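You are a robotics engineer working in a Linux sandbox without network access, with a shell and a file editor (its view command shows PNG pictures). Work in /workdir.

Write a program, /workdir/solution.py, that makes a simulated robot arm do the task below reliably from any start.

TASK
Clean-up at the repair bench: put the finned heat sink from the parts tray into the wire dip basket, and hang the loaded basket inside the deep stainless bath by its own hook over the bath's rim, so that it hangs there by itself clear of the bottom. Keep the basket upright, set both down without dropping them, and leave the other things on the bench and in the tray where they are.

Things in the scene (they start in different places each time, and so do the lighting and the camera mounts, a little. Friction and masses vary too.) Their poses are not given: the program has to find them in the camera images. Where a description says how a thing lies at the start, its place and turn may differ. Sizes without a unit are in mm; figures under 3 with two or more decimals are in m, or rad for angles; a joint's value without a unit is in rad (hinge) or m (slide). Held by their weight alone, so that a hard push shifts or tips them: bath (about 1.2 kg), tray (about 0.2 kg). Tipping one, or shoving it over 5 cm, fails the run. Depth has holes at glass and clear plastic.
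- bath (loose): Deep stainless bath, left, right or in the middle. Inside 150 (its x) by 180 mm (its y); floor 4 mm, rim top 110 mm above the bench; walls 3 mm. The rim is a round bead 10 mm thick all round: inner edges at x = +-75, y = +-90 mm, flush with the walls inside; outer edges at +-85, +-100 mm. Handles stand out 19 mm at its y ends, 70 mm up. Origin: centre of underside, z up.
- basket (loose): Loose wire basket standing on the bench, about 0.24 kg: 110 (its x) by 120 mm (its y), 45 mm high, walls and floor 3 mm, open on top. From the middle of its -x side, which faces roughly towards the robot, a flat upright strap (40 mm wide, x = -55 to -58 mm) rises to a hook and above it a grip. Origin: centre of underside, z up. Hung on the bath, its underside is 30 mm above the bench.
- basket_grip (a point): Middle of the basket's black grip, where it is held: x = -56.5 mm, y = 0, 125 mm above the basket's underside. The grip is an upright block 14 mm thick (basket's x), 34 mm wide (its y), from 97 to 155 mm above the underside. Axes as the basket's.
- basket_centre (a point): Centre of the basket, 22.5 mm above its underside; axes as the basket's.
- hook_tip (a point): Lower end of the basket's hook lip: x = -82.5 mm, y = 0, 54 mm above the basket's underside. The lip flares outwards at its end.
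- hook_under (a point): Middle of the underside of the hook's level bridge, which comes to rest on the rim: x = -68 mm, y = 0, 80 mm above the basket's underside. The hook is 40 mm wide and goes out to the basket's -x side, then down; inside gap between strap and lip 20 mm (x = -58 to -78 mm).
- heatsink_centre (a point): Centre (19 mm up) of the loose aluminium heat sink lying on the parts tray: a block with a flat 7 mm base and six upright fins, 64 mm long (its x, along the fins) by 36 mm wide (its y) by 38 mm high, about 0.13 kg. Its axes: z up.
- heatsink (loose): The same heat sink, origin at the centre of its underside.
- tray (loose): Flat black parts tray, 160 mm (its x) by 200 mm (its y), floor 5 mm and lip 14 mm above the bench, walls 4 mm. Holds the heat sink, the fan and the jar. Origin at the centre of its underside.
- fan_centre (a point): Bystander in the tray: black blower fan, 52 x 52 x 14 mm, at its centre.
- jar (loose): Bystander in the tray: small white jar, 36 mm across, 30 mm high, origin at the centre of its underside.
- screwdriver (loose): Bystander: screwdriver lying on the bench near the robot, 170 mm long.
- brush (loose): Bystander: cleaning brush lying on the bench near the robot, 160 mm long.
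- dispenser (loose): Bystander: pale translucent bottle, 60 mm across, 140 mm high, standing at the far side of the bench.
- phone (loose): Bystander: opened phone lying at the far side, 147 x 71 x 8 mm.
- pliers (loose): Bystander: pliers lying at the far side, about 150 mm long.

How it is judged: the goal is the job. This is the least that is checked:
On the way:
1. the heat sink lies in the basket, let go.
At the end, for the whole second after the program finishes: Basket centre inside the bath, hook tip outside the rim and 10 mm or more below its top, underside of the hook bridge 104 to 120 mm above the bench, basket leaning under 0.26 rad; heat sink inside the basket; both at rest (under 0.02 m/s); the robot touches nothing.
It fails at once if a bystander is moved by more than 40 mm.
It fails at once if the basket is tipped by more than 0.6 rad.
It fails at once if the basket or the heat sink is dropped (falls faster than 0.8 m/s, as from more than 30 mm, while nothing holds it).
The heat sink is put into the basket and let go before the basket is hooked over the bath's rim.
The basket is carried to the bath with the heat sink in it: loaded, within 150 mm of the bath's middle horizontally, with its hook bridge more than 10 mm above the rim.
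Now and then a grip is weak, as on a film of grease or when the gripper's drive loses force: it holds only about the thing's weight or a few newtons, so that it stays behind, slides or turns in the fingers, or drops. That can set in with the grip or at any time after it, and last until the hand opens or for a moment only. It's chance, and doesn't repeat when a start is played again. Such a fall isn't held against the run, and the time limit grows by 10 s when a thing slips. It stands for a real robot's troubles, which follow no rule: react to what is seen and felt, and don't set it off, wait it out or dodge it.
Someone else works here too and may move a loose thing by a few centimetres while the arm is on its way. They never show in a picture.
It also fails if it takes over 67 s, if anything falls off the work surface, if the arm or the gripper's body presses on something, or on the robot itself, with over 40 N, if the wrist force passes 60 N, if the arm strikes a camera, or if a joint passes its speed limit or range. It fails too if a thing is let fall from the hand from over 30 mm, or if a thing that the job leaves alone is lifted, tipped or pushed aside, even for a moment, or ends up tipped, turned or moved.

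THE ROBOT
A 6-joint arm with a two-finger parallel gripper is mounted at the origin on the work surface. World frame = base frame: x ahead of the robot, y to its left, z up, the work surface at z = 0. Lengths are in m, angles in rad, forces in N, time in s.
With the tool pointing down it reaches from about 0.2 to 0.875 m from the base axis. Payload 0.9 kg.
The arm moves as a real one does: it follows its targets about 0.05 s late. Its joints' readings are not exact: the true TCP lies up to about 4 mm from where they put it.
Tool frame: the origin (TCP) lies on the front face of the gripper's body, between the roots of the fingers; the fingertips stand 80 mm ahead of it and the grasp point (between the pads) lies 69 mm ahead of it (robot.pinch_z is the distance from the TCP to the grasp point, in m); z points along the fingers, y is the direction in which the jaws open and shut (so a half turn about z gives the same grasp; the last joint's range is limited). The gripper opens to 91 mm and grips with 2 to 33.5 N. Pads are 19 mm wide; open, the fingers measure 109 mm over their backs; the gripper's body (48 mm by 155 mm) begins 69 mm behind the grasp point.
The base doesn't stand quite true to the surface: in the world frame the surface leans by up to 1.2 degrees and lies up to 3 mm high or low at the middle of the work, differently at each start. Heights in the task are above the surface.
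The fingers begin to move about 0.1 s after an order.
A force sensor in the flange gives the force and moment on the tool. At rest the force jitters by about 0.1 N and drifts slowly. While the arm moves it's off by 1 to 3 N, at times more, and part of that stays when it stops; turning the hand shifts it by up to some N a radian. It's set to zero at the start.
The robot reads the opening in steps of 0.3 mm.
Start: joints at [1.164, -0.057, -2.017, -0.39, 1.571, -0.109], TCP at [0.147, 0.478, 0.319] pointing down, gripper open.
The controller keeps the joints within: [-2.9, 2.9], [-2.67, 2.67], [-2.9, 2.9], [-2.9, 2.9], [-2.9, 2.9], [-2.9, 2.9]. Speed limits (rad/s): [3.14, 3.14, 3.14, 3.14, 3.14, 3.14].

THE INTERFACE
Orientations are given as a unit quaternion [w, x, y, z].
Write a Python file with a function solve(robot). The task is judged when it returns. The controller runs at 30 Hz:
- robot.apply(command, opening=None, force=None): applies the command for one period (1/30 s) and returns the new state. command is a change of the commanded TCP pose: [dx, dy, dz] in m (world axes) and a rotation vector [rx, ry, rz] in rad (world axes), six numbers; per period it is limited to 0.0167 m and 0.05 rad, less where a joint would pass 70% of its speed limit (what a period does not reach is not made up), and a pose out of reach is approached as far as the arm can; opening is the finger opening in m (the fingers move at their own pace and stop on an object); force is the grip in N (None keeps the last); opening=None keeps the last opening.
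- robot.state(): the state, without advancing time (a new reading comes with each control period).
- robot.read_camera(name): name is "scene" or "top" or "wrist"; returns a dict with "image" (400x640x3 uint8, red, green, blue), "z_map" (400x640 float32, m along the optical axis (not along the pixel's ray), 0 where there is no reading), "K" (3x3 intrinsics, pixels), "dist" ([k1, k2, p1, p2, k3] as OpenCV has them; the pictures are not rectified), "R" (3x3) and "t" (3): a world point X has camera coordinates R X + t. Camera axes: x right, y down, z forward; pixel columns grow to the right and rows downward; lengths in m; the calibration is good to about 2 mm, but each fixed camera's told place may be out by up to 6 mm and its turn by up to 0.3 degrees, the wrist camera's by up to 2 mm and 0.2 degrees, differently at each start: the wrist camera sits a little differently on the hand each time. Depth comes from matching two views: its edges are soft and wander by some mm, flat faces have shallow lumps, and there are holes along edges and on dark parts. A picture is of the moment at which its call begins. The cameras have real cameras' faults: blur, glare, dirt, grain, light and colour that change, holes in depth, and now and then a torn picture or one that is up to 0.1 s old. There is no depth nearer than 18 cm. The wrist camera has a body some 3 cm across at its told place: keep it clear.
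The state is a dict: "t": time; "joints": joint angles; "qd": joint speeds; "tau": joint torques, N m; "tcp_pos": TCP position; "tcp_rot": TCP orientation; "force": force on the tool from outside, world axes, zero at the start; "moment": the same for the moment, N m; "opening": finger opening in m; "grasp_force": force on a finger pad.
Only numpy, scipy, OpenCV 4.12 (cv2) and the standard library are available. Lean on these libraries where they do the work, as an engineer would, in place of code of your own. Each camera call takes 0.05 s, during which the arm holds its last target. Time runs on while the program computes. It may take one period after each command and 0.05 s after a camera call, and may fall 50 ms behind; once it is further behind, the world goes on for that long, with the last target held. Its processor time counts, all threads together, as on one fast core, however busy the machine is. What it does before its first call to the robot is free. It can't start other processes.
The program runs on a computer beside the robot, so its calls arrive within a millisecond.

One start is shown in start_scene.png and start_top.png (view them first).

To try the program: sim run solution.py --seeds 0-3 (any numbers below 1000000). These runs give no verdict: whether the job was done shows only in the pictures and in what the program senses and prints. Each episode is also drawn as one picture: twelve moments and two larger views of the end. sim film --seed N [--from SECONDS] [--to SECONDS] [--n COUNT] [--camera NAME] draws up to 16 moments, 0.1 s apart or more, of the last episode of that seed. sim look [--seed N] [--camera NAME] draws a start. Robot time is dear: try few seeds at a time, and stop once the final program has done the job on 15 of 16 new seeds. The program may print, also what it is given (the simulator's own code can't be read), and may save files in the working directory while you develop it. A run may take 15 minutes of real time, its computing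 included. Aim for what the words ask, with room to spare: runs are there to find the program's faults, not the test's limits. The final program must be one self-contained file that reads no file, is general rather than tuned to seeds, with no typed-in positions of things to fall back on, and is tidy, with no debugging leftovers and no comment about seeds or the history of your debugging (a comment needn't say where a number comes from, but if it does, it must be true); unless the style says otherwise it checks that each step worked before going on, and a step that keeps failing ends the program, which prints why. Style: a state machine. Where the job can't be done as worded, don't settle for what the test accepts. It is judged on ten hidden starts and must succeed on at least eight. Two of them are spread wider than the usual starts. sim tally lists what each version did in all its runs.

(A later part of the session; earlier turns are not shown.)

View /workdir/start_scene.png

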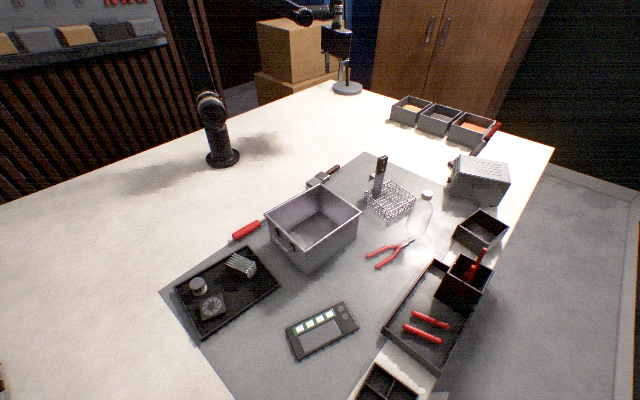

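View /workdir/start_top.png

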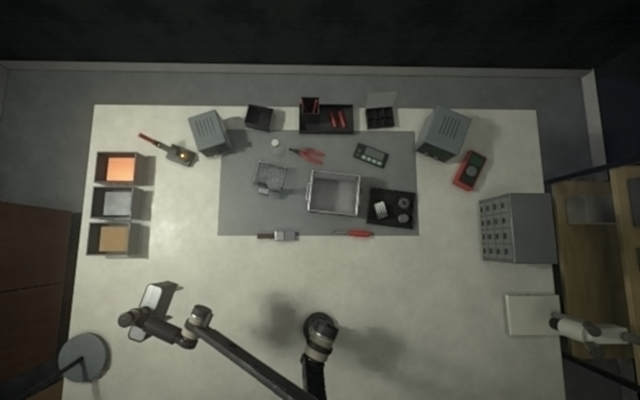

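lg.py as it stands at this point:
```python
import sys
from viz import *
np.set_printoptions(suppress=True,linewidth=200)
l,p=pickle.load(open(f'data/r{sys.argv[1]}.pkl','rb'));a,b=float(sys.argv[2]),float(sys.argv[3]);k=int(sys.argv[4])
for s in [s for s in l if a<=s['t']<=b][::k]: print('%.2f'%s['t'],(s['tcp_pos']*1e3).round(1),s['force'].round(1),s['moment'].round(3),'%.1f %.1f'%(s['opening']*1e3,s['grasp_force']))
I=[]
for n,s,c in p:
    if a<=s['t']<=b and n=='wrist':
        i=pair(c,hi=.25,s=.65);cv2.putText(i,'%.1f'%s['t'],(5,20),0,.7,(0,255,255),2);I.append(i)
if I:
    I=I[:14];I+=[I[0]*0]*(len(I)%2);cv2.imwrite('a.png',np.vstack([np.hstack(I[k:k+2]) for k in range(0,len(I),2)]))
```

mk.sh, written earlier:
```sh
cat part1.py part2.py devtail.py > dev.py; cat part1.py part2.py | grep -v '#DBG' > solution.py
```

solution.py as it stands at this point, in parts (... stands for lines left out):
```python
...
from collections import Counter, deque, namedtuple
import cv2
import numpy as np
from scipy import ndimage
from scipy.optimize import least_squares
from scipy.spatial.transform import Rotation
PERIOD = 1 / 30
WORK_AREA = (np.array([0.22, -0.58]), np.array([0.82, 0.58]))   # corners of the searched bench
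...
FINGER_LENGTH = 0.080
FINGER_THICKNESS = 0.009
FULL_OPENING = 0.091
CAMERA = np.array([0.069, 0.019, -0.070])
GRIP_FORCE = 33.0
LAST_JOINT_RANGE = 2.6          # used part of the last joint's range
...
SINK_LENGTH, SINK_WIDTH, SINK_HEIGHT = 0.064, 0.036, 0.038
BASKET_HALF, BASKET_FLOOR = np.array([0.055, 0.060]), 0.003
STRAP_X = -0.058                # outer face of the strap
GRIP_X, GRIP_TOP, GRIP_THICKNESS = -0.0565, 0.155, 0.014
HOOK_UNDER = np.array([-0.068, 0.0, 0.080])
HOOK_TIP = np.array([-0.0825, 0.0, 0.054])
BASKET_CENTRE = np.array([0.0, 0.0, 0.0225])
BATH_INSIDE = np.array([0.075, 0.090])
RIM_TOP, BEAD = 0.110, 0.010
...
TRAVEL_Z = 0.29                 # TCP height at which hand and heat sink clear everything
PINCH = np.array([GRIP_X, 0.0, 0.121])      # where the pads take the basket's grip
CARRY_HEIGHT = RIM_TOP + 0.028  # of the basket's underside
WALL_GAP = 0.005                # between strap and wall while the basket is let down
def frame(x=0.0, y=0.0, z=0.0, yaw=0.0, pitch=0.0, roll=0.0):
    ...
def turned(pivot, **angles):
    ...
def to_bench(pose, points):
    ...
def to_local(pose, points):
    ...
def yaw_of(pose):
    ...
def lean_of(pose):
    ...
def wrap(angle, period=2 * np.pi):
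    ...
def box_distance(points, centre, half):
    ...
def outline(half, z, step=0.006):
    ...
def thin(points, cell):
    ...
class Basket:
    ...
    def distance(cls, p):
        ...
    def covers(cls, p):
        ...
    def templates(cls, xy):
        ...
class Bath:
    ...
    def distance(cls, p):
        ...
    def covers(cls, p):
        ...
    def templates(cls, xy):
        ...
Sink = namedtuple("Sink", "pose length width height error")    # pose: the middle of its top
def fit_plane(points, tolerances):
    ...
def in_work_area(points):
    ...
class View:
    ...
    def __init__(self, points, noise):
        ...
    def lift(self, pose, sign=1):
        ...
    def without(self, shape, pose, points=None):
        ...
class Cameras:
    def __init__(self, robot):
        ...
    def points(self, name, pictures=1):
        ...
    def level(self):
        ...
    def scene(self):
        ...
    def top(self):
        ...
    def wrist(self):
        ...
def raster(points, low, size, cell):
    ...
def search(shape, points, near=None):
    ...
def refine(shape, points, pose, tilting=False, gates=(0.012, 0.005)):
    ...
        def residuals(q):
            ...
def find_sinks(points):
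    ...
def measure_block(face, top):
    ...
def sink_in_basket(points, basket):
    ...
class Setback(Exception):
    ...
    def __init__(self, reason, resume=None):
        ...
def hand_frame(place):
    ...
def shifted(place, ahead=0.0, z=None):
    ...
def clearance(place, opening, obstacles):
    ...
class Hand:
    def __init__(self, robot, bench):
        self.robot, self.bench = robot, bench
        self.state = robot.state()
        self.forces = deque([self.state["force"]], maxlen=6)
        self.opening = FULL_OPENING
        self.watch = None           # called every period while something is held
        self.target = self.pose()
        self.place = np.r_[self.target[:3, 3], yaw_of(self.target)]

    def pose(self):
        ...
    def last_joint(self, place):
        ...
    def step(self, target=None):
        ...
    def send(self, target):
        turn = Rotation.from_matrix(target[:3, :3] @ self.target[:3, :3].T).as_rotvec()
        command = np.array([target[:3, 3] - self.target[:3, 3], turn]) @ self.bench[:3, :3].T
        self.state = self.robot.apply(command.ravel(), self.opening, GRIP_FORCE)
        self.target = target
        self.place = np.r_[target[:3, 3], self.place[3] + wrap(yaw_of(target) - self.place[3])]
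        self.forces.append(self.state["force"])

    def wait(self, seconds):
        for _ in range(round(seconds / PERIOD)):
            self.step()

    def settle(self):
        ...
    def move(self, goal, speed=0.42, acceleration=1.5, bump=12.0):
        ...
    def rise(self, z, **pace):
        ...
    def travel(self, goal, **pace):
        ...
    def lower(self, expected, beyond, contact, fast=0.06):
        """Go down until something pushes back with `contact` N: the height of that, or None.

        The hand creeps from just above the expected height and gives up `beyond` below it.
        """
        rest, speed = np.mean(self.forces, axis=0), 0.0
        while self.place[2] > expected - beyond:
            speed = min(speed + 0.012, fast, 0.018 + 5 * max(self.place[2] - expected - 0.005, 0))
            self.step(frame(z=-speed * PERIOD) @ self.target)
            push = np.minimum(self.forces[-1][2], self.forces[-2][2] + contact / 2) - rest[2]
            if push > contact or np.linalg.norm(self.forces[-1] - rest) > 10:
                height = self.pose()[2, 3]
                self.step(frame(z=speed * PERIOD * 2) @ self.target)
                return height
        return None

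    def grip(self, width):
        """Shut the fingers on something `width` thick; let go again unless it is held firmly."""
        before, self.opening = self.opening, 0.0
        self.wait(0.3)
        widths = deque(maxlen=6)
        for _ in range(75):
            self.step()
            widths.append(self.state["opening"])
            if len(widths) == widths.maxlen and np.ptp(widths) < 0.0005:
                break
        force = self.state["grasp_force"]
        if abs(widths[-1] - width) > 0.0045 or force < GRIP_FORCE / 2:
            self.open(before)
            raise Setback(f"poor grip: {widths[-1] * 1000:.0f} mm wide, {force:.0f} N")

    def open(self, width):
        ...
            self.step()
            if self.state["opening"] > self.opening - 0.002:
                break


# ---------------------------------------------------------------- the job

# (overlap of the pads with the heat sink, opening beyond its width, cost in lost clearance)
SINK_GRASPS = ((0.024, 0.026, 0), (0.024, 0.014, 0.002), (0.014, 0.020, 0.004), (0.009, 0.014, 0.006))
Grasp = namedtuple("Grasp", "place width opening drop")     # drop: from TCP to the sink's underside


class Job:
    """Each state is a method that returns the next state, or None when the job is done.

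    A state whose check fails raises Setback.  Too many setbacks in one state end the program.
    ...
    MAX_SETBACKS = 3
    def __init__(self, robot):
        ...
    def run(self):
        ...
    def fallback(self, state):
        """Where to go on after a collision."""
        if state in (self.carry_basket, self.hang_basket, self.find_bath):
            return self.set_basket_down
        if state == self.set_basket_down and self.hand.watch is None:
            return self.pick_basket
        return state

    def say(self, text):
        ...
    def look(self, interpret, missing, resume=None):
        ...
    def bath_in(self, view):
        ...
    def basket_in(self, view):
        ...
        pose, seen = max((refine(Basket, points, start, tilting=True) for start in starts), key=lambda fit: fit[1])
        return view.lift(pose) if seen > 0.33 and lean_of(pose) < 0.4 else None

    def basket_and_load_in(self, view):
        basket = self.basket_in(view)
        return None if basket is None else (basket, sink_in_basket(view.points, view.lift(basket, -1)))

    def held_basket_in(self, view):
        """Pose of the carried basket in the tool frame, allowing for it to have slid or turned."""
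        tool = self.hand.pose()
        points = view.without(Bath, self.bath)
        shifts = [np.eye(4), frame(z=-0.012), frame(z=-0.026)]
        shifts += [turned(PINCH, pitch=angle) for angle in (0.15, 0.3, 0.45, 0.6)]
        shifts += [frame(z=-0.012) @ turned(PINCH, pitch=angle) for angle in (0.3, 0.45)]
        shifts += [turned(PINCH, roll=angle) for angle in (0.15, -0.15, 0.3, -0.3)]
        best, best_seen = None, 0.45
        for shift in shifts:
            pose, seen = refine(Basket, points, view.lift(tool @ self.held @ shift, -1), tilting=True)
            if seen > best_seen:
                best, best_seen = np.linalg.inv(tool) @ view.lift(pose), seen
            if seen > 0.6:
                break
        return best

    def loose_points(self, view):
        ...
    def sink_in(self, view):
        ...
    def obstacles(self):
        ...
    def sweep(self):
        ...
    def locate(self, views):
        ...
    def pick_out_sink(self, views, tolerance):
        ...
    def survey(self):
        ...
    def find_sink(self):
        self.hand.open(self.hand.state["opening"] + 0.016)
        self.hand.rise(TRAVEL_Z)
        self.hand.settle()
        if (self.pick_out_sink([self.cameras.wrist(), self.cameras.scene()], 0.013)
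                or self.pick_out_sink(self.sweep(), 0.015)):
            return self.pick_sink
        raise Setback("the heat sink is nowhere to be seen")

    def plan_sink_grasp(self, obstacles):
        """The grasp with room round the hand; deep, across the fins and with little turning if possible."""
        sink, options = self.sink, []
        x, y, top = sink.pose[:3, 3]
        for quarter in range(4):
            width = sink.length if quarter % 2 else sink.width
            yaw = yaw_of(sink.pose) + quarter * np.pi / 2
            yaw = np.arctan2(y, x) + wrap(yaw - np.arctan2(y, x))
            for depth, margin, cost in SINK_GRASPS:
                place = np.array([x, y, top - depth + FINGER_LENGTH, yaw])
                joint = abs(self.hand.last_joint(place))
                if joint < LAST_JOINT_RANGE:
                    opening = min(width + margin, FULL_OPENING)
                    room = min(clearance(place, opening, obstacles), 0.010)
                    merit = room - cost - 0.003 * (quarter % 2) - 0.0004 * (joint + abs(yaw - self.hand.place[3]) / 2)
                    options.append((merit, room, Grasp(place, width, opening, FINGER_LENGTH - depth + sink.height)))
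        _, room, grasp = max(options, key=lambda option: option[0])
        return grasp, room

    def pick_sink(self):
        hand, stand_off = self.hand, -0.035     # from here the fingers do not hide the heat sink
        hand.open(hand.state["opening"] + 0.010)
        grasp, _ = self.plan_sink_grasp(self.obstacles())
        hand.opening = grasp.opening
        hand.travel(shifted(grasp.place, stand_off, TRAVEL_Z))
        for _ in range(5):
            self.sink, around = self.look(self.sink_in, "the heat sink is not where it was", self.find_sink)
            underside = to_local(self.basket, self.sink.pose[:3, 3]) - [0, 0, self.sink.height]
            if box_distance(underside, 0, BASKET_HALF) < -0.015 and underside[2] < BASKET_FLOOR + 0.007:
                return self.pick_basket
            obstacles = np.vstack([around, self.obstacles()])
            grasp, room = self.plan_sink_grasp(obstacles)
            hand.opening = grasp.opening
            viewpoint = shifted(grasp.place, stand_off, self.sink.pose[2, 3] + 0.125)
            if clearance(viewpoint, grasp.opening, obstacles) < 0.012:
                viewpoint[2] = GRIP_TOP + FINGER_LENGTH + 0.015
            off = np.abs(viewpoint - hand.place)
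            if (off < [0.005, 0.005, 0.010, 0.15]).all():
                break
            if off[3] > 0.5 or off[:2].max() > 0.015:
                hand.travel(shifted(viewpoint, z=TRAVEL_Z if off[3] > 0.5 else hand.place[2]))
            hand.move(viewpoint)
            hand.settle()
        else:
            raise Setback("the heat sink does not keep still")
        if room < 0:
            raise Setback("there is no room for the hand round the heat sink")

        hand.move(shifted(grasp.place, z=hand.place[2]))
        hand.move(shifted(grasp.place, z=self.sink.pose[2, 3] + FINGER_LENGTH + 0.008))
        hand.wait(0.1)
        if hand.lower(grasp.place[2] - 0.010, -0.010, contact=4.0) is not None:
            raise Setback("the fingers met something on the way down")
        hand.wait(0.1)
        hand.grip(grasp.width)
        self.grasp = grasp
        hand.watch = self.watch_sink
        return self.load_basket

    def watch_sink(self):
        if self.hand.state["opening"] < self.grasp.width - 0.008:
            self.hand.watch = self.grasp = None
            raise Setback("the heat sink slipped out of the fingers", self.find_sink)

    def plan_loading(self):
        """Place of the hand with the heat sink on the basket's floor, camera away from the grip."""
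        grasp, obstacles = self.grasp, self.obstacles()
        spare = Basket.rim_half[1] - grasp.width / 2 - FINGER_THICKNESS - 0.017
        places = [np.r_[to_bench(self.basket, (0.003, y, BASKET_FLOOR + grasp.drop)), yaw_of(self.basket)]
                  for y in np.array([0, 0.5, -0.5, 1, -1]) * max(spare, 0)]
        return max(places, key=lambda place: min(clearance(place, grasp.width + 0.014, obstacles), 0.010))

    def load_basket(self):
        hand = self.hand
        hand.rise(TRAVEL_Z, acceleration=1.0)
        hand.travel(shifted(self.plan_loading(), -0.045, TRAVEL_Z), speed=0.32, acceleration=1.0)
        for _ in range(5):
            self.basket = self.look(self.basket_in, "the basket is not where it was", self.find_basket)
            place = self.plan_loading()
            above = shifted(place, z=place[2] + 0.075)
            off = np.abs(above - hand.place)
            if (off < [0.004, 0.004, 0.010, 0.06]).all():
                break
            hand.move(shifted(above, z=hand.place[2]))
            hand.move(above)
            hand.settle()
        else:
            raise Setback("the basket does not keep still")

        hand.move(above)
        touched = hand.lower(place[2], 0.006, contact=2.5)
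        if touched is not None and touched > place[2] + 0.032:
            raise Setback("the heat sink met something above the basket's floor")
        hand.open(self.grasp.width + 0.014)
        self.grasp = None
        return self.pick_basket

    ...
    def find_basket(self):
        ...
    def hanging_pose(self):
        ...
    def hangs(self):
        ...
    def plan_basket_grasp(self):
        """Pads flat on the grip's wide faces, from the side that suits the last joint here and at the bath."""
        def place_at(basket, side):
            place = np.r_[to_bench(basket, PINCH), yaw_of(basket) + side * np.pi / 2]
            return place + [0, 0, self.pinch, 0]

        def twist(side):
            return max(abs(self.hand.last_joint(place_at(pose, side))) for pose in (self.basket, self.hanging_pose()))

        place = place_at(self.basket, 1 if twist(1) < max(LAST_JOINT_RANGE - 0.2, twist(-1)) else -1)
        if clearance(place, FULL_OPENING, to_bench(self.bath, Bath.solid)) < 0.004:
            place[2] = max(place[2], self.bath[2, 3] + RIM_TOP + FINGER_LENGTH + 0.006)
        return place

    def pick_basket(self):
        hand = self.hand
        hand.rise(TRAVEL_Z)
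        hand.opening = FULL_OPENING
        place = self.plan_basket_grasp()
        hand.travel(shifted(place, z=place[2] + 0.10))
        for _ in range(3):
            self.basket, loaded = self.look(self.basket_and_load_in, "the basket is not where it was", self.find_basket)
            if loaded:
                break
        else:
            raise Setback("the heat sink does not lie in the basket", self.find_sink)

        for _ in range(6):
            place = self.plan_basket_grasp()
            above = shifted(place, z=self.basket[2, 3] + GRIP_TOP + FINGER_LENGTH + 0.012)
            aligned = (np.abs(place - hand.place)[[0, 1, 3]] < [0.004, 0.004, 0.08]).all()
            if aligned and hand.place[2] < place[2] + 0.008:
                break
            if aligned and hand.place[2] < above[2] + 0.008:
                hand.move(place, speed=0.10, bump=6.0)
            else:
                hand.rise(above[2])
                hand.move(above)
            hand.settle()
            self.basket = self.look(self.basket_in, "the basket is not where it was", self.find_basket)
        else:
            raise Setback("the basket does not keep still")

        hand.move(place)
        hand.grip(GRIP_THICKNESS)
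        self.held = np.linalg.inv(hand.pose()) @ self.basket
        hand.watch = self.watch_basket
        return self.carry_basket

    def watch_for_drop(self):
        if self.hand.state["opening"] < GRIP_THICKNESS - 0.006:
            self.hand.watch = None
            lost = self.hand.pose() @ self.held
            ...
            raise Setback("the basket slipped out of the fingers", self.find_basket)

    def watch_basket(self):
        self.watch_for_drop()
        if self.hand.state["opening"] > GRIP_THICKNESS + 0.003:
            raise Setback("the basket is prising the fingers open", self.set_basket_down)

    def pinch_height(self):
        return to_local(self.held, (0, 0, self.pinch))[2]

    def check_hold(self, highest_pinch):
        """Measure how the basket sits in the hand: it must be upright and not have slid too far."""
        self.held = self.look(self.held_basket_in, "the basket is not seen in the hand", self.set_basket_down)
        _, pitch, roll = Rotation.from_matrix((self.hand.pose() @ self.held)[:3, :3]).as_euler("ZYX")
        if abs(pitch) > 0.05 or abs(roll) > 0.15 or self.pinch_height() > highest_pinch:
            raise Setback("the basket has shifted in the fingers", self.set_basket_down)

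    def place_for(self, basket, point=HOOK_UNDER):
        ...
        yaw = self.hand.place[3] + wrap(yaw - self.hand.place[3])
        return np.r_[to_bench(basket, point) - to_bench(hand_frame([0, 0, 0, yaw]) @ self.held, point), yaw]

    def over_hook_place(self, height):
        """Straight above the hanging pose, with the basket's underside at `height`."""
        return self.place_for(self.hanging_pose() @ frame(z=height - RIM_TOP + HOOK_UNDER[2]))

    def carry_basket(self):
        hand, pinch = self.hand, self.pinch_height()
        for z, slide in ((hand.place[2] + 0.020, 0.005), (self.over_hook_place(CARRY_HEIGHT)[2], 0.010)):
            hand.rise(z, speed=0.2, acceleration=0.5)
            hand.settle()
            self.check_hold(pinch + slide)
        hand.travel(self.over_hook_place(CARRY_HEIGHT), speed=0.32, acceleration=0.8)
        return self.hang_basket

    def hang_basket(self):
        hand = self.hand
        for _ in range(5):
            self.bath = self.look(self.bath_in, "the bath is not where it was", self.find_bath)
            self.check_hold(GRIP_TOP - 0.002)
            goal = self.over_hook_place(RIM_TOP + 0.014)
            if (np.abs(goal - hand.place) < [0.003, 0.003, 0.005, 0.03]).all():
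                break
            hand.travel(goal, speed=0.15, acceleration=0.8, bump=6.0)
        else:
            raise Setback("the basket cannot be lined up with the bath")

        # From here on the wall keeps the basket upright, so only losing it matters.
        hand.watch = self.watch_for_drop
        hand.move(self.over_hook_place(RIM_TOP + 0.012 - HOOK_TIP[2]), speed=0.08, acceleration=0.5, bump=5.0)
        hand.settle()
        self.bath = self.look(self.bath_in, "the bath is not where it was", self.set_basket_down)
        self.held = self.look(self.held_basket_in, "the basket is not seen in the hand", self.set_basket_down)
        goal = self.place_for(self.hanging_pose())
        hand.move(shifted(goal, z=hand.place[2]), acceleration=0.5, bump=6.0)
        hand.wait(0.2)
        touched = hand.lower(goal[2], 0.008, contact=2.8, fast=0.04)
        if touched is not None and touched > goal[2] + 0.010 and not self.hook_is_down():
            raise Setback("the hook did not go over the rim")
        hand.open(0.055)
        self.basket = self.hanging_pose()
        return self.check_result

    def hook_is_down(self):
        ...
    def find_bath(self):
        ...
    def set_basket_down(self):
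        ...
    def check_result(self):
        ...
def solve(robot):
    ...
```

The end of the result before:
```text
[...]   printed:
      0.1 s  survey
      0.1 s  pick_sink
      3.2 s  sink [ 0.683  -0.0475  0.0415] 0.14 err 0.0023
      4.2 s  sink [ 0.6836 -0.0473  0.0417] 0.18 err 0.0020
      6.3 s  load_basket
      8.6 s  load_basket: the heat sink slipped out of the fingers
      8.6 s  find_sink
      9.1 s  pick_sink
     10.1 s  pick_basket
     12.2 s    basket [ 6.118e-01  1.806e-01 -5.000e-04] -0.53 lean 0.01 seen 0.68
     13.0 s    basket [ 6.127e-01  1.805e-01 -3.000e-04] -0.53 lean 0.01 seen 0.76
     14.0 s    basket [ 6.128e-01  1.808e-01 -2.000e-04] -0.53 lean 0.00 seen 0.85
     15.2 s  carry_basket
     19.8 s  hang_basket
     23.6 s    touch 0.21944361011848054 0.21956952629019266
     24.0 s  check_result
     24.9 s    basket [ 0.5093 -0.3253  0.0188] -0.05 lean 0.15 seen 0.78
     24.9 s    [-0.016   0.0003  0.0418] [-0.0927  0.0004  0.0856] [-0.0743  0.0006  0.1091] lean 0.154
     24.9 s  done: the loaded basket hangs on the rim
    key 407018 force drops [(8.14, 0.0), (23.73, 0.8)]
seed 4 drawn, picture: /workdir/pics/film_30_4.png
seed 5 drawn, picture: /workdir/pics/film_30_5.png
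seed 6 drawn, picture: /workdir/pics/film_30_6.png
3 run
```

```bash
cd /workdir; python3 - <<'E'
import pickle,glob,numpy as np
for f in sorted(glob.glob('data/r*.pkl')):
    l,p=pickle.load(open(f,'rb'));F=np.array([s['force'] for s in l]);P=np.array([s['tcp_pos'] for s in l]);v=np.linalg.norm(np.diff(P,axis=0,prepend=P[:1]),axis=1)*30
    r=F[0].copy();d=[]
    for x in F: d.append(np.linalg.norm(x-r)); r+=.12*(x-r)
    d=np.array(d);m=(v>.03)&(v<.16)
    print(f,'slow p99 %.1f max %.1f'%(np.percentile(d[m],99),d[m].max()),'fast max %.1f'%d[v>=.16].max())
for k,t in ((389087,10.7),(391453,14.8),(419357,9.1)):
    l,p=pickle.load(open(f'data/r{k}.pkl','rb'));print(k,min(l,key=lambda s:abs(s['t']-t))['tcp_pos'])
E
python3 - <<'E'
s=open('/workdir/part2.py').read()
def sub(a,b,new):
    global s
    i=s.index(a); j=s.index(b,i); s=s[:i]+new+s[j:]
def rep(a,b):
    global s
    assert s.count(a)==1,a; s=s.replace(a,b)
sub('            push = np.minimum','    def grip(','''            push = self.forces[-1] - rest
            if push[2] > contact or np.linalg.norm(push) > 10:
                self.step(frame(z=2 * speed * PERIOD) @ self.target)
                self.wait(0.2)
                push, speed = np.mean(list(self.forces)[-3:], axis=0) - rest, 0.0
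                if push[2] > 0.7 * contact or np.linalg.norm(push) > 7:     # still there at rest
                    return self.pose()[2, 3]
        return None

''')
rep('''        self.opening = FULL_OPENING
        self.watch''','''        self.squeezes = deque([0.0], maxlen=3)
        self.opening = FULL_OPENING
        self.watch''')
rep('''        self.forces.append(self.state["force"])
''','''        self.forces.append(self.state["force"])
        self.squeezes.append(self.state["grasp_force"])

    def grip_is_weak(self):
        return max(self.squeezes) < 0.6 * GRIP_FORCE
''')
rep('''        force = self.state["grasp_force"]
        if abs(widths[-1] - width) > 0.0045 or force < GRIP_FORCE / 2:
            self.open(before)
            raise Setback(f"poor grip: {widths[-1] * 1000:.0f} mm wide, {force:.0f} N")
''','''        if abs(widths[-1] - width) > 0.0045 or self.grip_is_weak():
            reason = f"poor grip: {widths[-1] * 1000:.0f} mm wide, {self.squeezes[-1]:.0f} N"
            self.open(before)
            raise Setback(reason)
''')
rep('''        hand.watch = self.watch_sink
        return self.load_basket
''','''        return self.lift_sink

    def lift_sink(self):
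        hand = self.hand
        hand.watch = self.watch_sink_lift
        hand.rise(hand.place[2] + 0.015, acceleration=0.5)
        hand.rise(TRAVEL_Z, speed=0.3, acceleration=0.8)
        hand.watch = self.watch_sink
        return self.load_basket

    def put_sink_back(self):
        hand = self.hand
        hand.watch = self.watch_sink
        hand.wait(0.1)
        hand.lower(self.grasp.place[2], 0.002, contact=2.5, fast=0.08)
        hand.open(self.grasp.opening)
        self.grasp = None
        return self.pick_sink

    def watch_sink_lift(self):
        self.watch_sink()
        if self.hand.grip_is_weak():
            raise Setback("the grip on the heat sink is weak", self.put_sink_back)
''')
rep('''        hand.rise(TRAVEL_Z, acceleration=1.0)
        hand.travel(shifted(self.plan_loading(), -0.045, TRAVEL_Z), speed=0.32, acceleration=1.0)
        for _ in range(5):
            self.basket = self.look(self.basket_in, "the basket is not where it was", self.find_basket)
            place = self.plan_loading()
            above = shifted(place, z=place[2] + 0.075)
            off = np.abs(above - hand.place)
            if (off < [0.004, 0.004, 0.010, 0.06]).all():
                break
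            hand.move(shifted(above, z=hand.place[2]))
            hand.move(above)
            hand.settle()
        else:
            raise Setback("the basket does not keep still")
''','''        hand.travel(shifted(self.plan_loading(self.obstacles()), -0.045, TRAVEL_Z), speed=0.32, acceleration=1.0)
        self.basket, around = self.look(self.basket_and_surroundings_in, LOST_BASKET, self.find_basket)
        for _ in range(7):
            place = self.plan_loading(np.vstack([around, self.obstacles()]))
            above = shifted(place, z=place[2] + 0.075)
            aligned = (np.abs(above - hand.place)[[0, 1, 3]] < [0.004, 0.004, 0.06]).all()
            if aligned and hand.place[2] < above[2] + 0.010:
                break
            if aligned:
                hand.move(above, speed=0.10, acceleration=0.6, bump=6.0)
            else:
                hand.move(shifted(above, z=min(hand.place[2], place[2] + GRIP_TOP + 0.020)), acceleration=0.8)
            hand.settle()
            self.basket = self.look(self.basket_in, LOST_BASKET, self.find_basket)
        else:
            raise Setback("the basket does not keep still")
''')
rep("touched > place[2] + 0.032","touched > place[2] + 0.026")
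rep('''    def plan_loading(self):''','''    def plan_loading(self, obstacles):''')
rep("grasp, obstacles = self.grasp, self.obstacles()","grasp = self.grasp")
s=s.replace('"the basket is not where it was"','LOST_BASKET').replace('"the bath is not where it was"','LOST_BATH').replace('"the basket is not seen in the hand"','NOT_IN_HAND')
rep('''# (overlap of the pads''','''LOST_BASKET = "the basket is not where it was"
LOST_BATH = "the bath is not where it was"
NOT_IN_HAND = "the basket is not seen in the hand"

# (overlap of the pads''')
rep('''    def held_basket_in(self''','''    def basket_and_surroundings_in(self, view):
        basket = self.basket_in(view)
        if basket is None:
            return None
        points = view.without(Basket, basket)
        return basket, thin(points[points[:, 2] > 0.06], 0.005)

    def held_basket_in(self''')
rep('''        hand.watch = self.watch_basket
        return self.carry_basket
''','''        return self.lift_basket
''')
rep('''    def pinch_height(self)''','''    def watch_basket_lift(self):
        self.watch_basket()
        if self.hand.grip_is_weak():
            raise Setback("the grip on the basket is weak", self.set_basket_down)

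    def pinch_height(self)''')
rep('''    def carry_basket(self):
        hand, pinch = self.hand, self.pinch_height()
''','''    def lift_basket(self):
        hand, pinch = self.hand, self.pinch_height()
        hand.watch = self.watch_basket_lift
''')
rep('''        hand.travel(self.over_hook_place(CARRY_HEIGHT), speed=0.32, acceleration=0.8)
''','''        return self.carry_basket

    def carry_basket(self):
        self.hand.watch = self.watch_basket
        self.hand.travel(self.over_hook_place(CARRY_HEIGHT), speed=0.32, acceleration=0.8)
''')
rep("(self.carry_basket, self.hang_basket, self.find_bath)","(self.lift_basket, self.carry_basket, self.hang_basket, self.find_bath)")
rep("bump=5.0)\n        hand.settle()","bump=6.0)\n        hand.settle()")
rep("            hand.move(viewpoint)\n","            hand.move(viewpoint, speed=0.2)\n")
open('/workdir/part2.py','w').write(s)
E
sed -i "s/^FAULTS=.*/FAULTS={408698:('load_basket',1.0,'drop',0),389087:('carry_basket',0.55,'drop',0),391453:('load_basket',1.45,'drop',0),387611:('lift_sink',0.8,'force',3),411243:('load_basket',0.7,'drop',0),407018:('carry_basket',0.2,'drop',0)}/" inject.py; sh mk.sh; sim run inj.py --seeds 1-4 | grep -v "held"
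```

```text
data/r387611.pkl slow p99 3.0 max 3.4 fast max 3.3
data/r389087.pkl slow p99 3.2 max 4.4 fast max 3.8
data/r391453.pkl slow p99 3.0 max 4.6 fast max 4.7
data/r394216.pkl slow p99 3.6 max 3.7 fast max 6.1
data/r407018.pkl slow p99 2.5 max 3.4 fast max 6.1
data/r408698.pkl slow p99 3.0 max 4.0 fast max 3.6
data/r411243.pkl slow p99 3.9 max 20.9 fast max 3.2
data/r419357.pkl slow p99 2.7 max 4.0 fast max 3.1
389087 [ 0.48830515 -0.07729915  0.27948601]
391453 [ 0.43281381 -0.1635555   0.28735955]
419357 [ 0.54407844 -0.09382137  0.28383619]
seed 1: ran (48.93 s, 0.82 s of it while the program computed)
  peaks (forces smoothed over 0.04 s; joint_speed as a share of its limit): {'wrist_N': 9.48, 'joint_speed': 0.44}
  printed:
      0.2 s  survey
      0.2 s  pick_sink
      2.2 s  sink [0.4612 0.42   0.0451] 0.38 err 0.0022
      3.2 s  sink [0.461  0.42   0.0455] 0.40 err 0.0028
      5.4 s  lift_sink
      7.0 s  load_basket
      8.7 s  load_basket: the heat sink slipped out of the fingers
      8.7 s  find_sink
      9.2 s  pick_sink
     10.6 s  sink [0.4422 0.1029 0.0466] 0.28 err 0.0026
     11.9 s  sink [0.4421 0.1028 0.0466] 0.28 err 0.0021
     13.6 s  pick_sink: the fingers met something on the way down
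     13.6 s  pick_sink
     15.2 s  sink [0.442  0.1029 0.0465] 0.28 err 0.0025
     16.4 s  sink [0.4416 0.1026 0.0466] 0.28 err 0.0017
     18.5 s  pick_sink: the fingers met something on the way down
     18.5 s  pick_sink
     20.2 s  sink [0.4417 0.1029 0.0464] 0.28 err 0.0017
     21.5 s  sink [0.4419 0.1033 0.0466] 0.28 err 0.0028
     23.4 s  lift_sink
     24.9 s  load_basket
     26.9 s    basket [ 0.6232 -0.3165  0.0058] -0.20 lean 0.00 seen 0.82
     27.9 s    basket [ 0.6235 -0.3165  0.0059] -0.19 lean 0.00 seen 0.72
     29.5 s    basket [ 0.6228 -0.3169  0.0064] -0.20 lean 0.00 seen 0.65
     32.0 s  pick_basket
     34.8 s    basket [ 0.62   -0.3197  0.006 ] -0.21 lean 0.01 seen 0.81
     35.5 s    basket [ 0.6205 -0.3196  0.0061] -0.20 lean 0.01 seen 0.81
     36.6 s    basket [ 0.6207 -0.3186  0.0061] -0.20 lean 0.00 seen 0.86
     37.7 s  lift_basket
     39.9 s  carry_basket
     42.0 s  hang_basket
     46.1 s    touch 0.22421787065691537 0.22466436311509597
     46.5 s  check_result
     47.4 s    basket [0.4257 0.0758 0.0238] 0.19 lean 0.15 seen 0.72
     47.4 s    [-0.0155 -0.0008  0.0421] [-0.0925  0.0001  0.0854] [-0.0743  0.0002  0.109 ] lean 0.148
     47.4 s  done: the loaded basket hangs on the rim
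    key 408698 force drops [(8.08, 0.0), (31.88, 0.0), (46.21, 0.8)]
seed 2: ran (47.48 s, 1.13 s of it while the program computed)
  peaks (forces smoothed over 0.04 s; joint_speed as a share of its limit): {'wrist_N': 4.49, 'joint_speed': 0.49}; upsets: ['basket was moved 19 mm at 16.7 s']
  printed:
      0.2 s  survey
      0.2 s  pick_sink
      3.5 s  sink [ 0.6157 -0.2781  0.0433] 0.55 err 0.0043
      4.6 s  sink [ 0.6157 -0.2784  0.0433] 0.56 err 0.0022
      6.7 s  lift_sink
      6.8 s  lift_sink: the grip on the heat sink is weak
      6.8 s  put_sink_back
      7.5 s  pick_sink
      9.2 s  sink [ 0.6155 -0.2786  0.0433] 0.56 err 0.0034
     10.2 s  sink [ 0.6151 -0.2779  0.0432] 0.56 err 0.0016
     12.3 s  lift_sink
     13.9 s  load_basket
     16.2 s    basket [ 4.872e-01 -7.220e-02 -1.000e-04] -0.80 lean 0.00 seen 0.82
     17.1 s    basket [ 0.5036 -0.0813 -0.    ] -0.81 lean 0.00 seen 0.76
     18.0 s    basket [ 5.041e-01 -8.160e-02 -3.000e-04] -0.81 lean 0.00 seen 0.68
     19.6 s    basket [ 5.034e-01 -8.140e-02  1.000e-04] -0.81 lean 0.00 seen 0.64
     22.2 s  pick_basket
     25.1 s    basket [ 5.022e-01 -8.310e-02 -1.000e-04] -0.81 lean 0.01 seen 0.93
     25.8 s    basket [ 5.027e-01 -8.270e-02  2.000e-04] -0.82 lean 0.00 seen 0.83
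     26.8 s    basket [ 0.5029 -0.0829  0.    ] -0.81 lean 0.00 seen 0.85
     28.0 s  lift_basket
     30.2 s  carry_basket
     31.5 s  carry_basket: the basket slipped out of the fingers
     31.5 s  find_basket
     32.7 s    basket [ 4.715e-01  1.373e-01 -4.000e-04] 0.10 lean 0.01 seen 0.65
     32.7 s    [-0.0255 -0.2201  0.0221] [-0.1042 -0.2449  0.0536] [-0.0905 -0.2401  0.0796] lean 0.015
     32.7 s  pick_basket
     34.0 s    basket [ 0.4706  0.1379 -0.0008] 0.10 lean 0.01 seen 0.79
     34.8 s    basket [ 0.4704  0.1375 -0.0005] 0.10 lean 0.01 seen 0.78
     35.8 s    basket [ 0.4705  0.1381 -0.0006] 0.11 lean 0.00 seen 0.85
     36.9 s  lift_basket
     39.1 s  carry_basket
     40.7 s  hang_basket
     44.6 s    touch 0.21884292043289322 0.21950928640485523
     45.1 s  check_result
     45.9 s    basket [0.5206 0.3466 0.0191] -0.17 lean 0.15 seen 0.82
     45.9 s    [-0.015  -0.0008  0.0416] [-0.092  -0.0011  0.085 ] [-0.0738 -0.0006  0.1085] lean 0.149
     45.9 s  done: the loaded basket hangs on the rim
    key 389087 force drops [(6.72, 24.7), (22.06, 0.0), (30.84, 0.0), (44.77, 0.9)]
seed 3: ran (38.83 s, 0.84 s of it while the program computed)
  peaks (forces smoothed over 0.04 s; joint_speed as a share of its limit): {'wrist_N': 5.26, 'joint_speed': 0.39}
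  printed:
      0.2 s  survey
      0.2 s  pick_sink
      2.5 s  sink [0.4613 0.4154 0.0445] -0.21 err 0.0028
      3.5 s  sink [0.4613 0.4156 0.0446] -0.21 err 0.0023
      5.7 s  lift_sink
      7.2 s  load_basket
      9.5 s  load_basket: the heat sink slipped out of the fingers
      9.5 s  find_sink
     10.0 s  pick_sink
     11.3 s  sink [ 0.4193 -0.1452  0.0389] 0.09 err 0.0047
     12.4 s  sink [ 0.4193 -0.1456  0.0392] 0.08 err 0.0030
     14.3 s  lift_sink
     15.8 s  load_basket
     17.2 s    basket [ 4.717e-01 -3.831e-01  4.000e-04] -0.26 lean 0.01 seen 0.82
     18.1 s    basket [ 4.716e-01 -3.833e-01 -1.000e-04] -0.28 lean 0.01 seen 0.71
     19.7 s    basket [ 0.4713 -0.383   0.0007] -0.28 lean 0.00 seen 0.65
     22.2 s  pick_basket
     25.0 s    basket [ 4.696e-01 -3.834e-01  2.000e-04] -0.28 lean 0.01 seen 0.76
     25.8 s    basket [ 4.700e-01 -3.831e-01  4.000e-04] -0.27 lean 0.00 seen 0.75
     26.8 s    basket [ 0.4701 -0.3832  0.0005] -0.27 lean 0.00 seen 0.85
     28.0 s  lift_basket
     30.1 s  carry_basket
     32.1 s  hang_basket
     36.0 s    touch 0.22113660679790914 0.22130076489270029
     36.4 s  check_result
     37.3 s    basket [ 0.5297 -0.0269  0.0206] 0.05 lean 0.15 seen 0.79
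     37.3 s    [-0.0154  0.002   0.0419] [-0.0924  0.0014  0.0851] [-0.0742  0.0014  0.1087] lean 0.147
     37.3 s  done: the loaded basket hangs on the rim
    key 391453 force drops [(8.83, 0.0), (22.07, 0.0), (36.1, 1.2)]
seed 4: ran (39.83 s, 0.82 s of it while the program computed)
  peaks (forces smoothed over 0.04 s; joint_speed as a share of its limit): {'wrist_N': 4.03, 'joint_speed': 0.38}
  printed:
      0.2 s  survey
      0.2 s  pick_sink
      3.3 s  sink [ 0.5633 -0.1744  0.0449] -1.01 err 0.0037
      4.3 s  sink [ 0.5638 -0.1748  0.0449] -0.98 err 0.0027
      6.5 s  lift_sink
      7.6 s  lift_sink: the grip on the heat sink is weak
      7.6 s  put_sink_back
      9.8 s  pick_sink
     11.6 s  sink [ 0.5642 -0.1742  0.0446] -0.99 err 0.0032
     12.6 s  sink [ 0.5646 -0.1746  0.0449] -0.99 err 0.0026
     14.8 s  lift_sink
     16.4 s  load_basket
     18.3 s    basket [ 0.5444 -0.0019  0.0014] 0.08 lean 0.00 seen 0.90
     19.3 s    basket [ 0.5434 -0.0019  0.0019] 0.07 lean 0.00 seen 0.68
     20.9 s    basket [ 0.5448 -0.0026  0.0017] 0.07 lean 0.01 seen 0.65
     23.5 s  pick_basket
     26.3 s    basket [ 0.5422 -0.0037  0.0017] 0.08 lean 0.01 seen 0.79
     27.0 s    basket [ 0.5427 -0.0034  0.0021] 0.08 lean 0.01 seen 0.75
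     28.0 s    basket [ 0.5424 -0.0028  0.0018] 0.07 lean 0.00 seen 0.85
     29.2 s  lift_basket
     31.3 s  carry_basket
     33.0 s  hang_basket
     37.0 s    touch 0.22212875364912646 0.2227789693582104
     37.4 s  check_result
     38.3 s    basket [0.5082 0.2562 0.0222] -0.18 lean 0.15 seen 0.79
     38.3 s    [-0.0156 -0.0013  0.042 ] [-0.0926 -0.0007  0.0852] [-0.0745 -0.0007  0.1088] lean 0.146
     38.3 s  done: the loaded basket hangs on the rim
    key 387611 force drops [(7.32, 3.0), (9.58, 0.0), (23.33, 0.0), (37.11, 0.8)]
seed 1 drawn, picture: /workdir/pics/film_34_1.png
seed 2 drawn, picture: /workdir/pics/film_34_2.png
seed 3 drawn, picture: /workdir/pics/film_34_3.png
seed 4 drawn, picture: /workdir/pics/film_34_4.png
4 run
```

```bash
cd /workdir; python3 lg.py 408698 12.9 13.7 2; python3 lg.py 408698 17.9 18.6 2;python3 lg.py 408698 22.2 23.5 3; python3 lg.py 408698 8.6 24 1000; sim film --seed 1 --from 8 --to 25 --n 12
```

View /workdir/a.png

```text
12.90 [445.5 101.5 133.7] [-4.5 -0.2  0.6] [-0.015  0.014 -0.005] 62.0 0.0
12.97 [445.4 102.  131.4] [-5.2 -0.5  1.1] [-0.014  0.013 -0.007] 62.0 0.0
13.03 [444.9 102.7 127.4] [-5.5 -0.6  1.1] [-0.011  0.013 -0.012] 62.0 0.0
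13.10 [444.4 103.6 123. ] [-5.8 -0.2  0.4] [-0.003  0.021 -0.013] 62.0 0.0
13.17 [444.2 104.  118.8] [-5.4 -0.   1.1] [-0.008  0.018 -0.009] 62.0 0.0
13.23 [444.1 103.4 114.7] [-4.5 -0.4  0.5] [-0.004  0.016 -0.01 ] 62.0 0.0
13.30 [444.1 102.9 110.7] [-5.1  0.2  0.7] [-0.007  0.015 -0.015] 62.0 0.0
13.37 [445.6 103.9 109.3] [-5.1  0.4 10.6] [0.919 0.166 0.048] 62.0 0.0
13.43 [444.8 103.8 110. ] [-5.  -0.6  2. ] [ 0.077 -0.009 -0.041] 62.0 0.0
13.50 [444.7 103.9 110. ] [-4.5 -0.1  3. ] [ 0.204 -0.038 -0.06 ] 62.0 0.0
13.57 [444.6 103.8 110. ] [-4.2  0.1  3.4] [ 0.266 -0.037 -0.072] 62.0 0.0
13.63 [444.6 103.8 110. ] [-4.7  0.   3.1] [ 0.296 -0.005 -0.062] 62.0 0.0
13.70 [444.5 103.6 110. ] [-4.8  0.5  2.9] [ 0.314  0.006 -0.041] 63.7 0.0
17.90 [444.3 102.3 109.9] [-4.2  1.6  5.7] [ 0.727  0.028 -0.015] 62.0 0.0
17.97 [443.6 101.8 110.8] [-5.1  0.1  0.3] [-0.017  0.029 -0.002] 62.0 0.0
18.03 [443.5 101.5 110.8] [-5.4 -0.4 -0. ] [-0.007  0.023 -0.016] 62.0 0.0
18.10 [443.5 101.1 110.8] [-4.9 -0.6  0.1] [-0.009  0.023 -0.001] 62.0 0.0
18.17 [443.5 101.  110.9] [-5.5 -0.8  0.3] [-0.012  0.032 -0.01 ] 62.0 0.0
18.23 [444.  101.7 110.4] [-5.7 -0.4  2.4] [ 0.151  0.067 -0.012] 62.0 0.0
18.30 [445.4 102.3 109.8] [-5.3  0.6  9.1] [0.898 0.182 0.043] 62.0 0.0
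18.37 [444.5 102.2 110.4] [-5.1  0.3  1.4] [ 0.113  0.02  -0.027] 62.0 0.0
18.43 [444.4 102.1 110.4] [-5.1 -0.2  2.5] [ 0.224 -0.004 -0.058] 62.0 0.0
18.50 [444.4 102.  110.4] [-5.1  0.2  3.3] [ 0.286 -0.01  -0.057] 62.0 0.0
18.57 [444.4 102.  110.4] [-5.1  0.5  3.9] [ 0.349  0.003 -0.059] 62.0 0.0
22.20 [445.3 102.2 142.7] [-4.9 -1.  -0.4] [-0.013  0.01  -0.018] 50.1 0.0
22.30 [444.5 101.7 133.8] [-5.2 -0.4 -0.1] [-0.006  0.02  -0.012] 50.1 0.0
22.40 [445.  100.8 133.9] [-5.8 -0.1  0.3] [-0.006  0.027 -0.01 ] 50.1 0.0
22.50 [445.4 100.7 133.7] [-5.8 -0.7  1.1] [-0.021  0.011 -0.01 ] 50.1 0.0
22.60 [445.1 101.5 129.5] [-5.3  0.1  1. ] [-0.007  0.012 -0.008] 50.1 0.0
22.70 [444.4 102.7 123. ] [-5.3 -1.5  0.4] [-0.005  0.021 -0.012] 50.1 0.0
22.80 [444.  102.3 117. ] [-5.5 -0.  -0.2] [-0.007 -0.006 -0.003] 50.1 0.0
22.90 [443.9 101.6 115.9] [-4.9 -0.6  0.8] [-0.049 -0.001 -0.002] 50.1 0.0
23.00 [443.9 101.8 115.9] [-5.5 -0.2  0.6] [ 0.001  0.009 -0.004] 48.2 0.0
23.10 [443.9 101.7 115.9] [-5.3 -0.8  0.7] [-0.093 -0.01   0.001] 36.3 0.0
23.20 [444.  101.7 116. ] [-4.9 -0.1  1. ] [-0.008 -0.005 -0.005] 35.7 33.0
23.30 [444.  101.7 115.9] [-5.3 -0.3  1. ] [-0.014  0.054 -0.006] 35.7 33.0
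23.40 [444.  101.7 115.9] [-5.3 -0.6  1.1] [-0.023  0.08  -0.012] 35.7 33.0
23.50 [443.6 101.6 116.1] [-5.4 -0.5 -1.8] [-0.003  0.019 -0.005] 35.7 33.0
8.62 [535.6 -14.1 288.8] [-6.2  0.5 -1. ] [-0.05   0.021 -0.018] 5.5 0.0
picture: /workdir/pics/part_0_1.png
```

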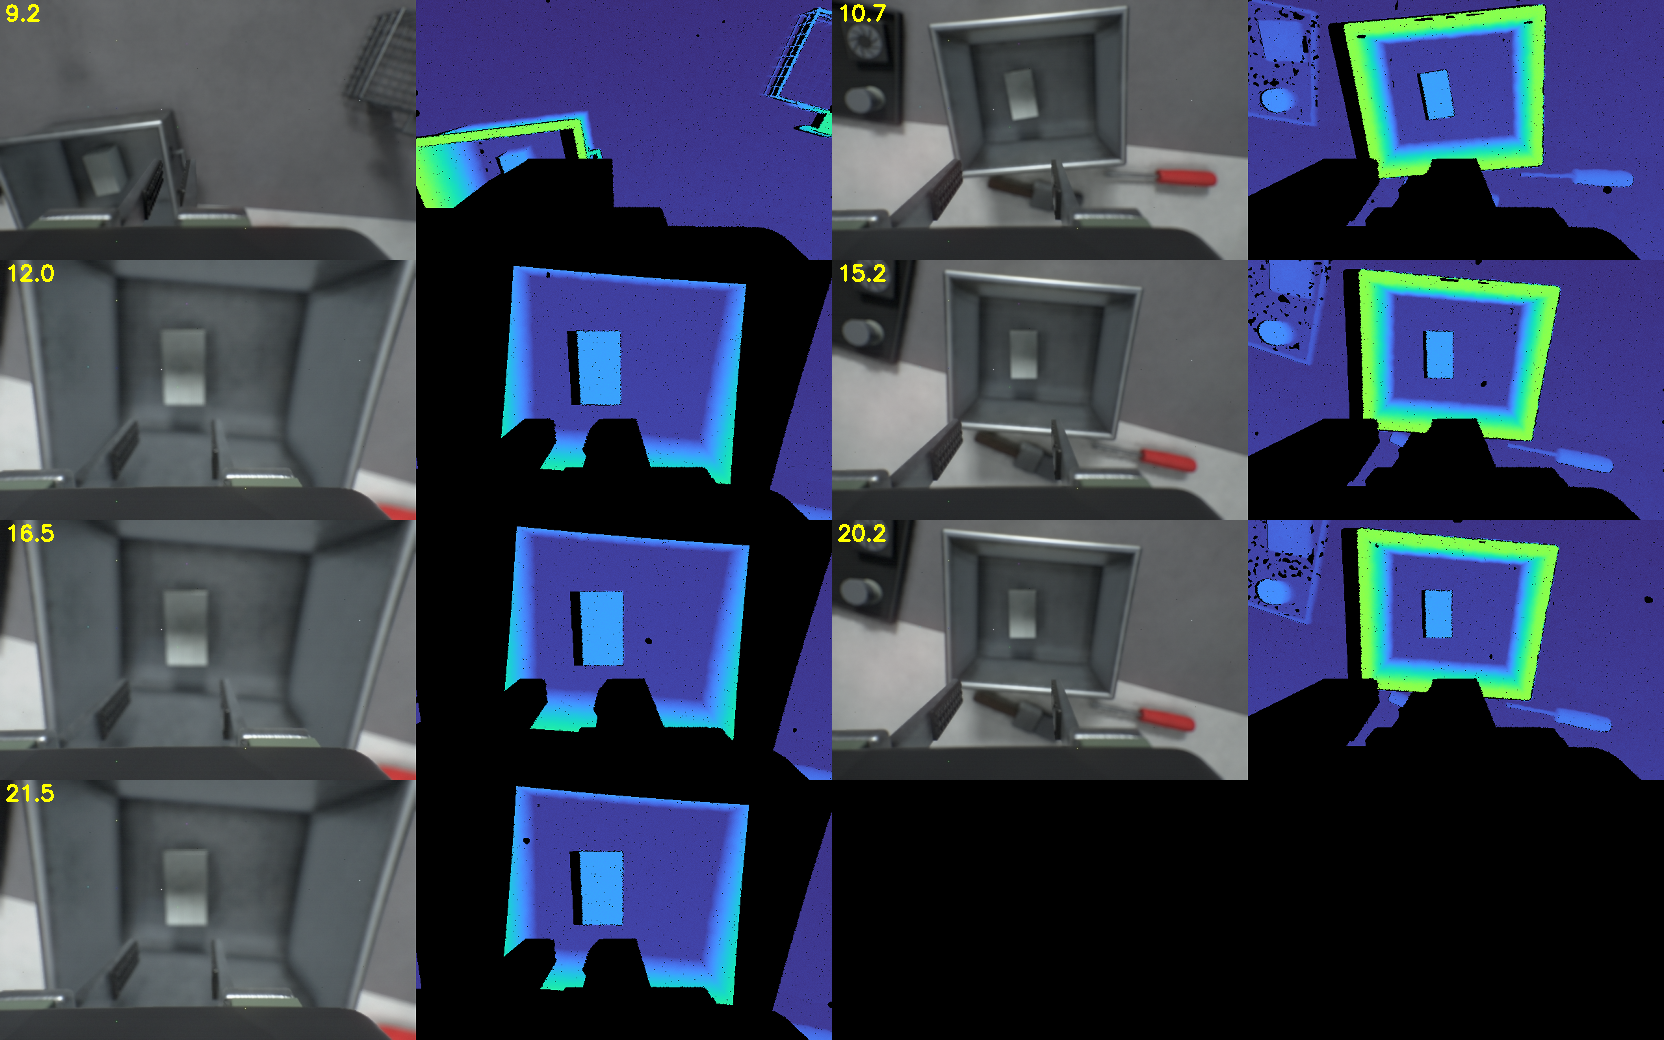

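```bash
cd /workdir; python3 - <<'E'
s=open('/workdir/part2.py').read()
def rep(a,b):
    global s
    assert s.count(a)==1,a; s=s.replace(a,b)
rep('''        hand.travel(shifted(grasp.place, stand_off, TRAVEL_Z))
''','''        hand.travel(shifted(grasp.place, stand_off, TRAVEL_Z))
        tall = self.obstacles()                 # remembered, as close up they are too near for depth
''')
rep('''            obstacles = np.vstack([around, self.obstacles()])
''','''            obstacles = np.vstack([around, tall])
            tall = obstacles[obstacles[:, 2] > 0.06]
''')
rep('''                    merit = room - cost - 0.003 * (quarter % 2) - 0.0004 * (joint + abs(yaw - self.hand.place[3]) / 2)
                    options.append((merit, room, Grasp(place, width, opening, FINGER_LENGTH - depth + sink.height)))
        _, room, grasp = max(options, key=lambda option: option[0])
        return grasp, room
''','''                    turning = joint + abs(yaw - self.hand.place[3]) / 2
                    merit = room - cost - 0.003 * (quarter % 2) - 0.0004 * turning
                    grasp = Grasp(place, width, opening, FINGER_LENGTH - depth + sink.height, room)
                    options.append(((room > 0.002, merit), grasp))
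        return max(options, key=lambda option: option[0])[1]
''')
rep('''Grasp = namedtuple("Grasp", "place width opening drop")     #''','''Grasp = namedtuple("Grasp", "place width opening drop room")    #''')
rep("grasp, _ = self.plan_sink","grasp = self.plan_sink")
rep("grasp, room = self.plan_sink","grasp = self.plan_sink")
rep("        if room < 0:","        if grasp.room < -0.002:")
rep("hand.lower(grasp.place[2] - 0.010, -0.010, contact=4.0)","hand.lower(grasp.place[2], 0.0, contact=4.0)")
open('/workdir/part2.py','w').write(s)
E
cat > force.py <<'E'

_p=Job.pick_out_sink; N=[0]
def p(self,views,tol):
    N[0]+=1
    return False if N[0]<3 else _p(self,views,tol)
Job.pick_out_sink=p
E
sh mk.sh; sed -e 's/- 0.003 \* (quarter % 2)/+ 0.003 * (quarter % 2)/' -e 's/1 if twist(1) < max(LAST_JOINT_RANGE - 0.2, twist(-1)) else -1/-1/' dev.py | cat - force.py > br.py; sim run br.py --seeds 7,11
```

```text
seed 7: ran (41.08 s, 2.7 s of it while the program computed)
  peaks (forces smoothed over 0.04 s; joint_speed as a share of its limit): {'wrist_N': 4.39, 'joint_speed': 0.36}
  printed:
      0.1 s  survey
      0.1 s  find_sink
      2.6 s  pick_sink
      3.9 s  sink [0.5276 0.305  0.0425] -0.54 err 0.0015
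      4.9 s  sink [0.5276 0.3052 0.0438] -0.56 err 0.0025
      7.3 s  lift_sink
      8.9 s  load_basket
     10.6 s    basket [ 0.6212 -0.0111  0.0007] 0.62 lean 0.01 seen 1.00
     11.5 s    basket [ 0.6205 -0.0116  0.0012] 0.63 lean 0.00 seen 0.68
     13.1 s    basket [ 0.6209 -0.0117  0.0016] 0.63 lean 0.00 seen 0.60
     15.6 s  pick_basket
     18.5 s    basket [ 0.6219 -0.0115  0.0014] 0.63 lean 0.00 seen 0.75
     19.2 s    basket [ 0.6218 -0.0115  0.0016] 0.62 lean 0.01 seen 0.68
     20.2 s    basket [ 0.6218 -0.0117  0.0019] 0.63 lean 0.01 seen 0.56
     21.4 s  lift_basket
     22.1 s    held seen 0.60
     22.1 s    held [-0.0634 -0.0034  0.123 ] 0.083 -0.043
     22.1 s  lift_basket: the basket has shifted in the fingers
     22.1 s  set_basket_down
     22.6 s    held seen 0.61
     22.6 s    lean 0.12 at [ 0.577 -0.046  0.213 -0.938] landing [ 0.575 -0.038  0.205 -0.955] upright [ 0.575 -0.053  0.193 -0.955]
     25.2 s  pick_basket
     26.2 s    basket [ 0.6208 -0.0189  0.0014] 0.62 lean 0.00 seen 0.74
     27.1 s    basket [ 0.6207 -0.0194  0.0016] 0.62 lean 0.00 seen 0.69
     28.2 s    basket [ 0.6208 -0.0194  0.0018] 0.62 lean 0.01 seen 0.54
     29.3 s  lift_basket
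     30.0 s    held seen 0.60
     30.0 s    held [-5.81e-02  1.00e-04  1.22e-01] 0.002 0.006
     31.8 s    held seen 0.61
     31.8 s    held [-5.820e-02  1.000e-04  1.216e-01] 0.006 0.006
     31.8 s  carry_basket
     33.5 s  hang_basket
     33.5 s    held seen 0.49
     33.5 s    held [-0.0583 -0.      0.1217] 0.005 0.003
     34.4 s    held seen 0.61
     34.4 s    held [-0.0585 -0.0022  0.1217] 0.014 -0.044
     35.9 s    held seen 0.60
     38.2 s    touch 0.22230597120156317 0.22344279382608706
     38.7 s  check_result
     39.5 s    basket [ 0.5518 -0.2653  0.022 ] -0.11 lean 0.15 seen 0.82
     39.5 s    [-0.0157 -0.0001  0.0421] [-0.0927 -0.0005  0.0853] [-0.0745 -0.0005  0.1089] lean 0.147
     39.5 s  done: the loaded basket hangs on the rim
    key 405865 force drops [(15.5, 0.0), (24.59, 0.0), (38.37, 1.0)]
seed 11: ran (37.3 s, 1.2 s of it while the program computed)
  peaks (forces smoothed over 0.04 s; joint_speed as a share of its limit): {'wrist_N': 4.95, 'joint_speed': 0.49}
  printed:
      0.1 s  survey
      0.1 s  find_sink
      4.8 s  pick_sink
      6.9 s  sink [0.4081 0.1306 0.0395] 0.24 err 0.0026
      8.0 s  sink [0.4085 0.1303 0.0408] 0.25 err 0.0022
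     10.3 s  lift_sink
     11.9 s  load_basket
     13.9 s    basket [ 0.5176 -0.3035 -0.0009] -0.53 lean 0.01 seen 1.00
     15.0 s    basket [ 5.166e-01 -3.030e-01 -5.000e-04] -0.53 lean 0.00 seen 0.67
     16.5 s    basket [ 5.171e-01 -3.034e-01 -3.000e-04] -0.53 lean 0.00 seen 0.60
     19.0 s  pick_basket
     21.9 s    basket [ 0.519  -0.3021 -0.0006] -0.53 lean 0.00 seen 0.75
     22.6 s    basket [ 5.191e-01 -3.022e-01 -4.000e-04] -0.53 lean 0.00 seen 0.67
     23.6 s    basket [ 5.195e-01 -3.024e-01 -3.000e-04] -0.53 lean 0.00 seen 0.53
     24.8 s  lift_basket
     25.5 s    held seen 0.61
     25.5 s    held [-5.730e-02  1.000e-04  1.219e-01] 0.008 0.002
     26.9 s    held seen 0.61
     26.9 s    held [-5.740e-02 -1.000e-04  1.215e-01] 0.009 0.001
     26.9 s  carry_basket
     30.0 s  hang_basket
     30.0 s    held seen 0.50
     30.0 s    held [-0.0572 -0.0002  0.1216] 0.013 -0.001
     30.9 s    held seen 0.61
     30.9 s    held [-0.0569 -0.0005  0.1219] 0.012 -0.001
     32.1 s    held seen 0.51
     34.5 s    touch 0.21972342546467372 0.2199382907582867
     34.9 s  check_result
     35.8 s    basket [0.4311 0.4102 0.0203] -0.19 lean 0.14 seen 0.82
     35.8 s    [-0.0171  0.0003  0.0432] [-0.0945 -0.0009  0.0856] [-0.0766 -0.0006  0.1094] lean 0.137
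     35.8 s  done: the loaded basket hangs on the rim
    key 374187 force drops [(18.91, 0.0), (34.6, 0.6)]
seed 7 drawn, picture: /workdir/pics/film_36_7.png
seed 11 drawn, picture: /workdir/pics/film_36_11.png
2 run
```

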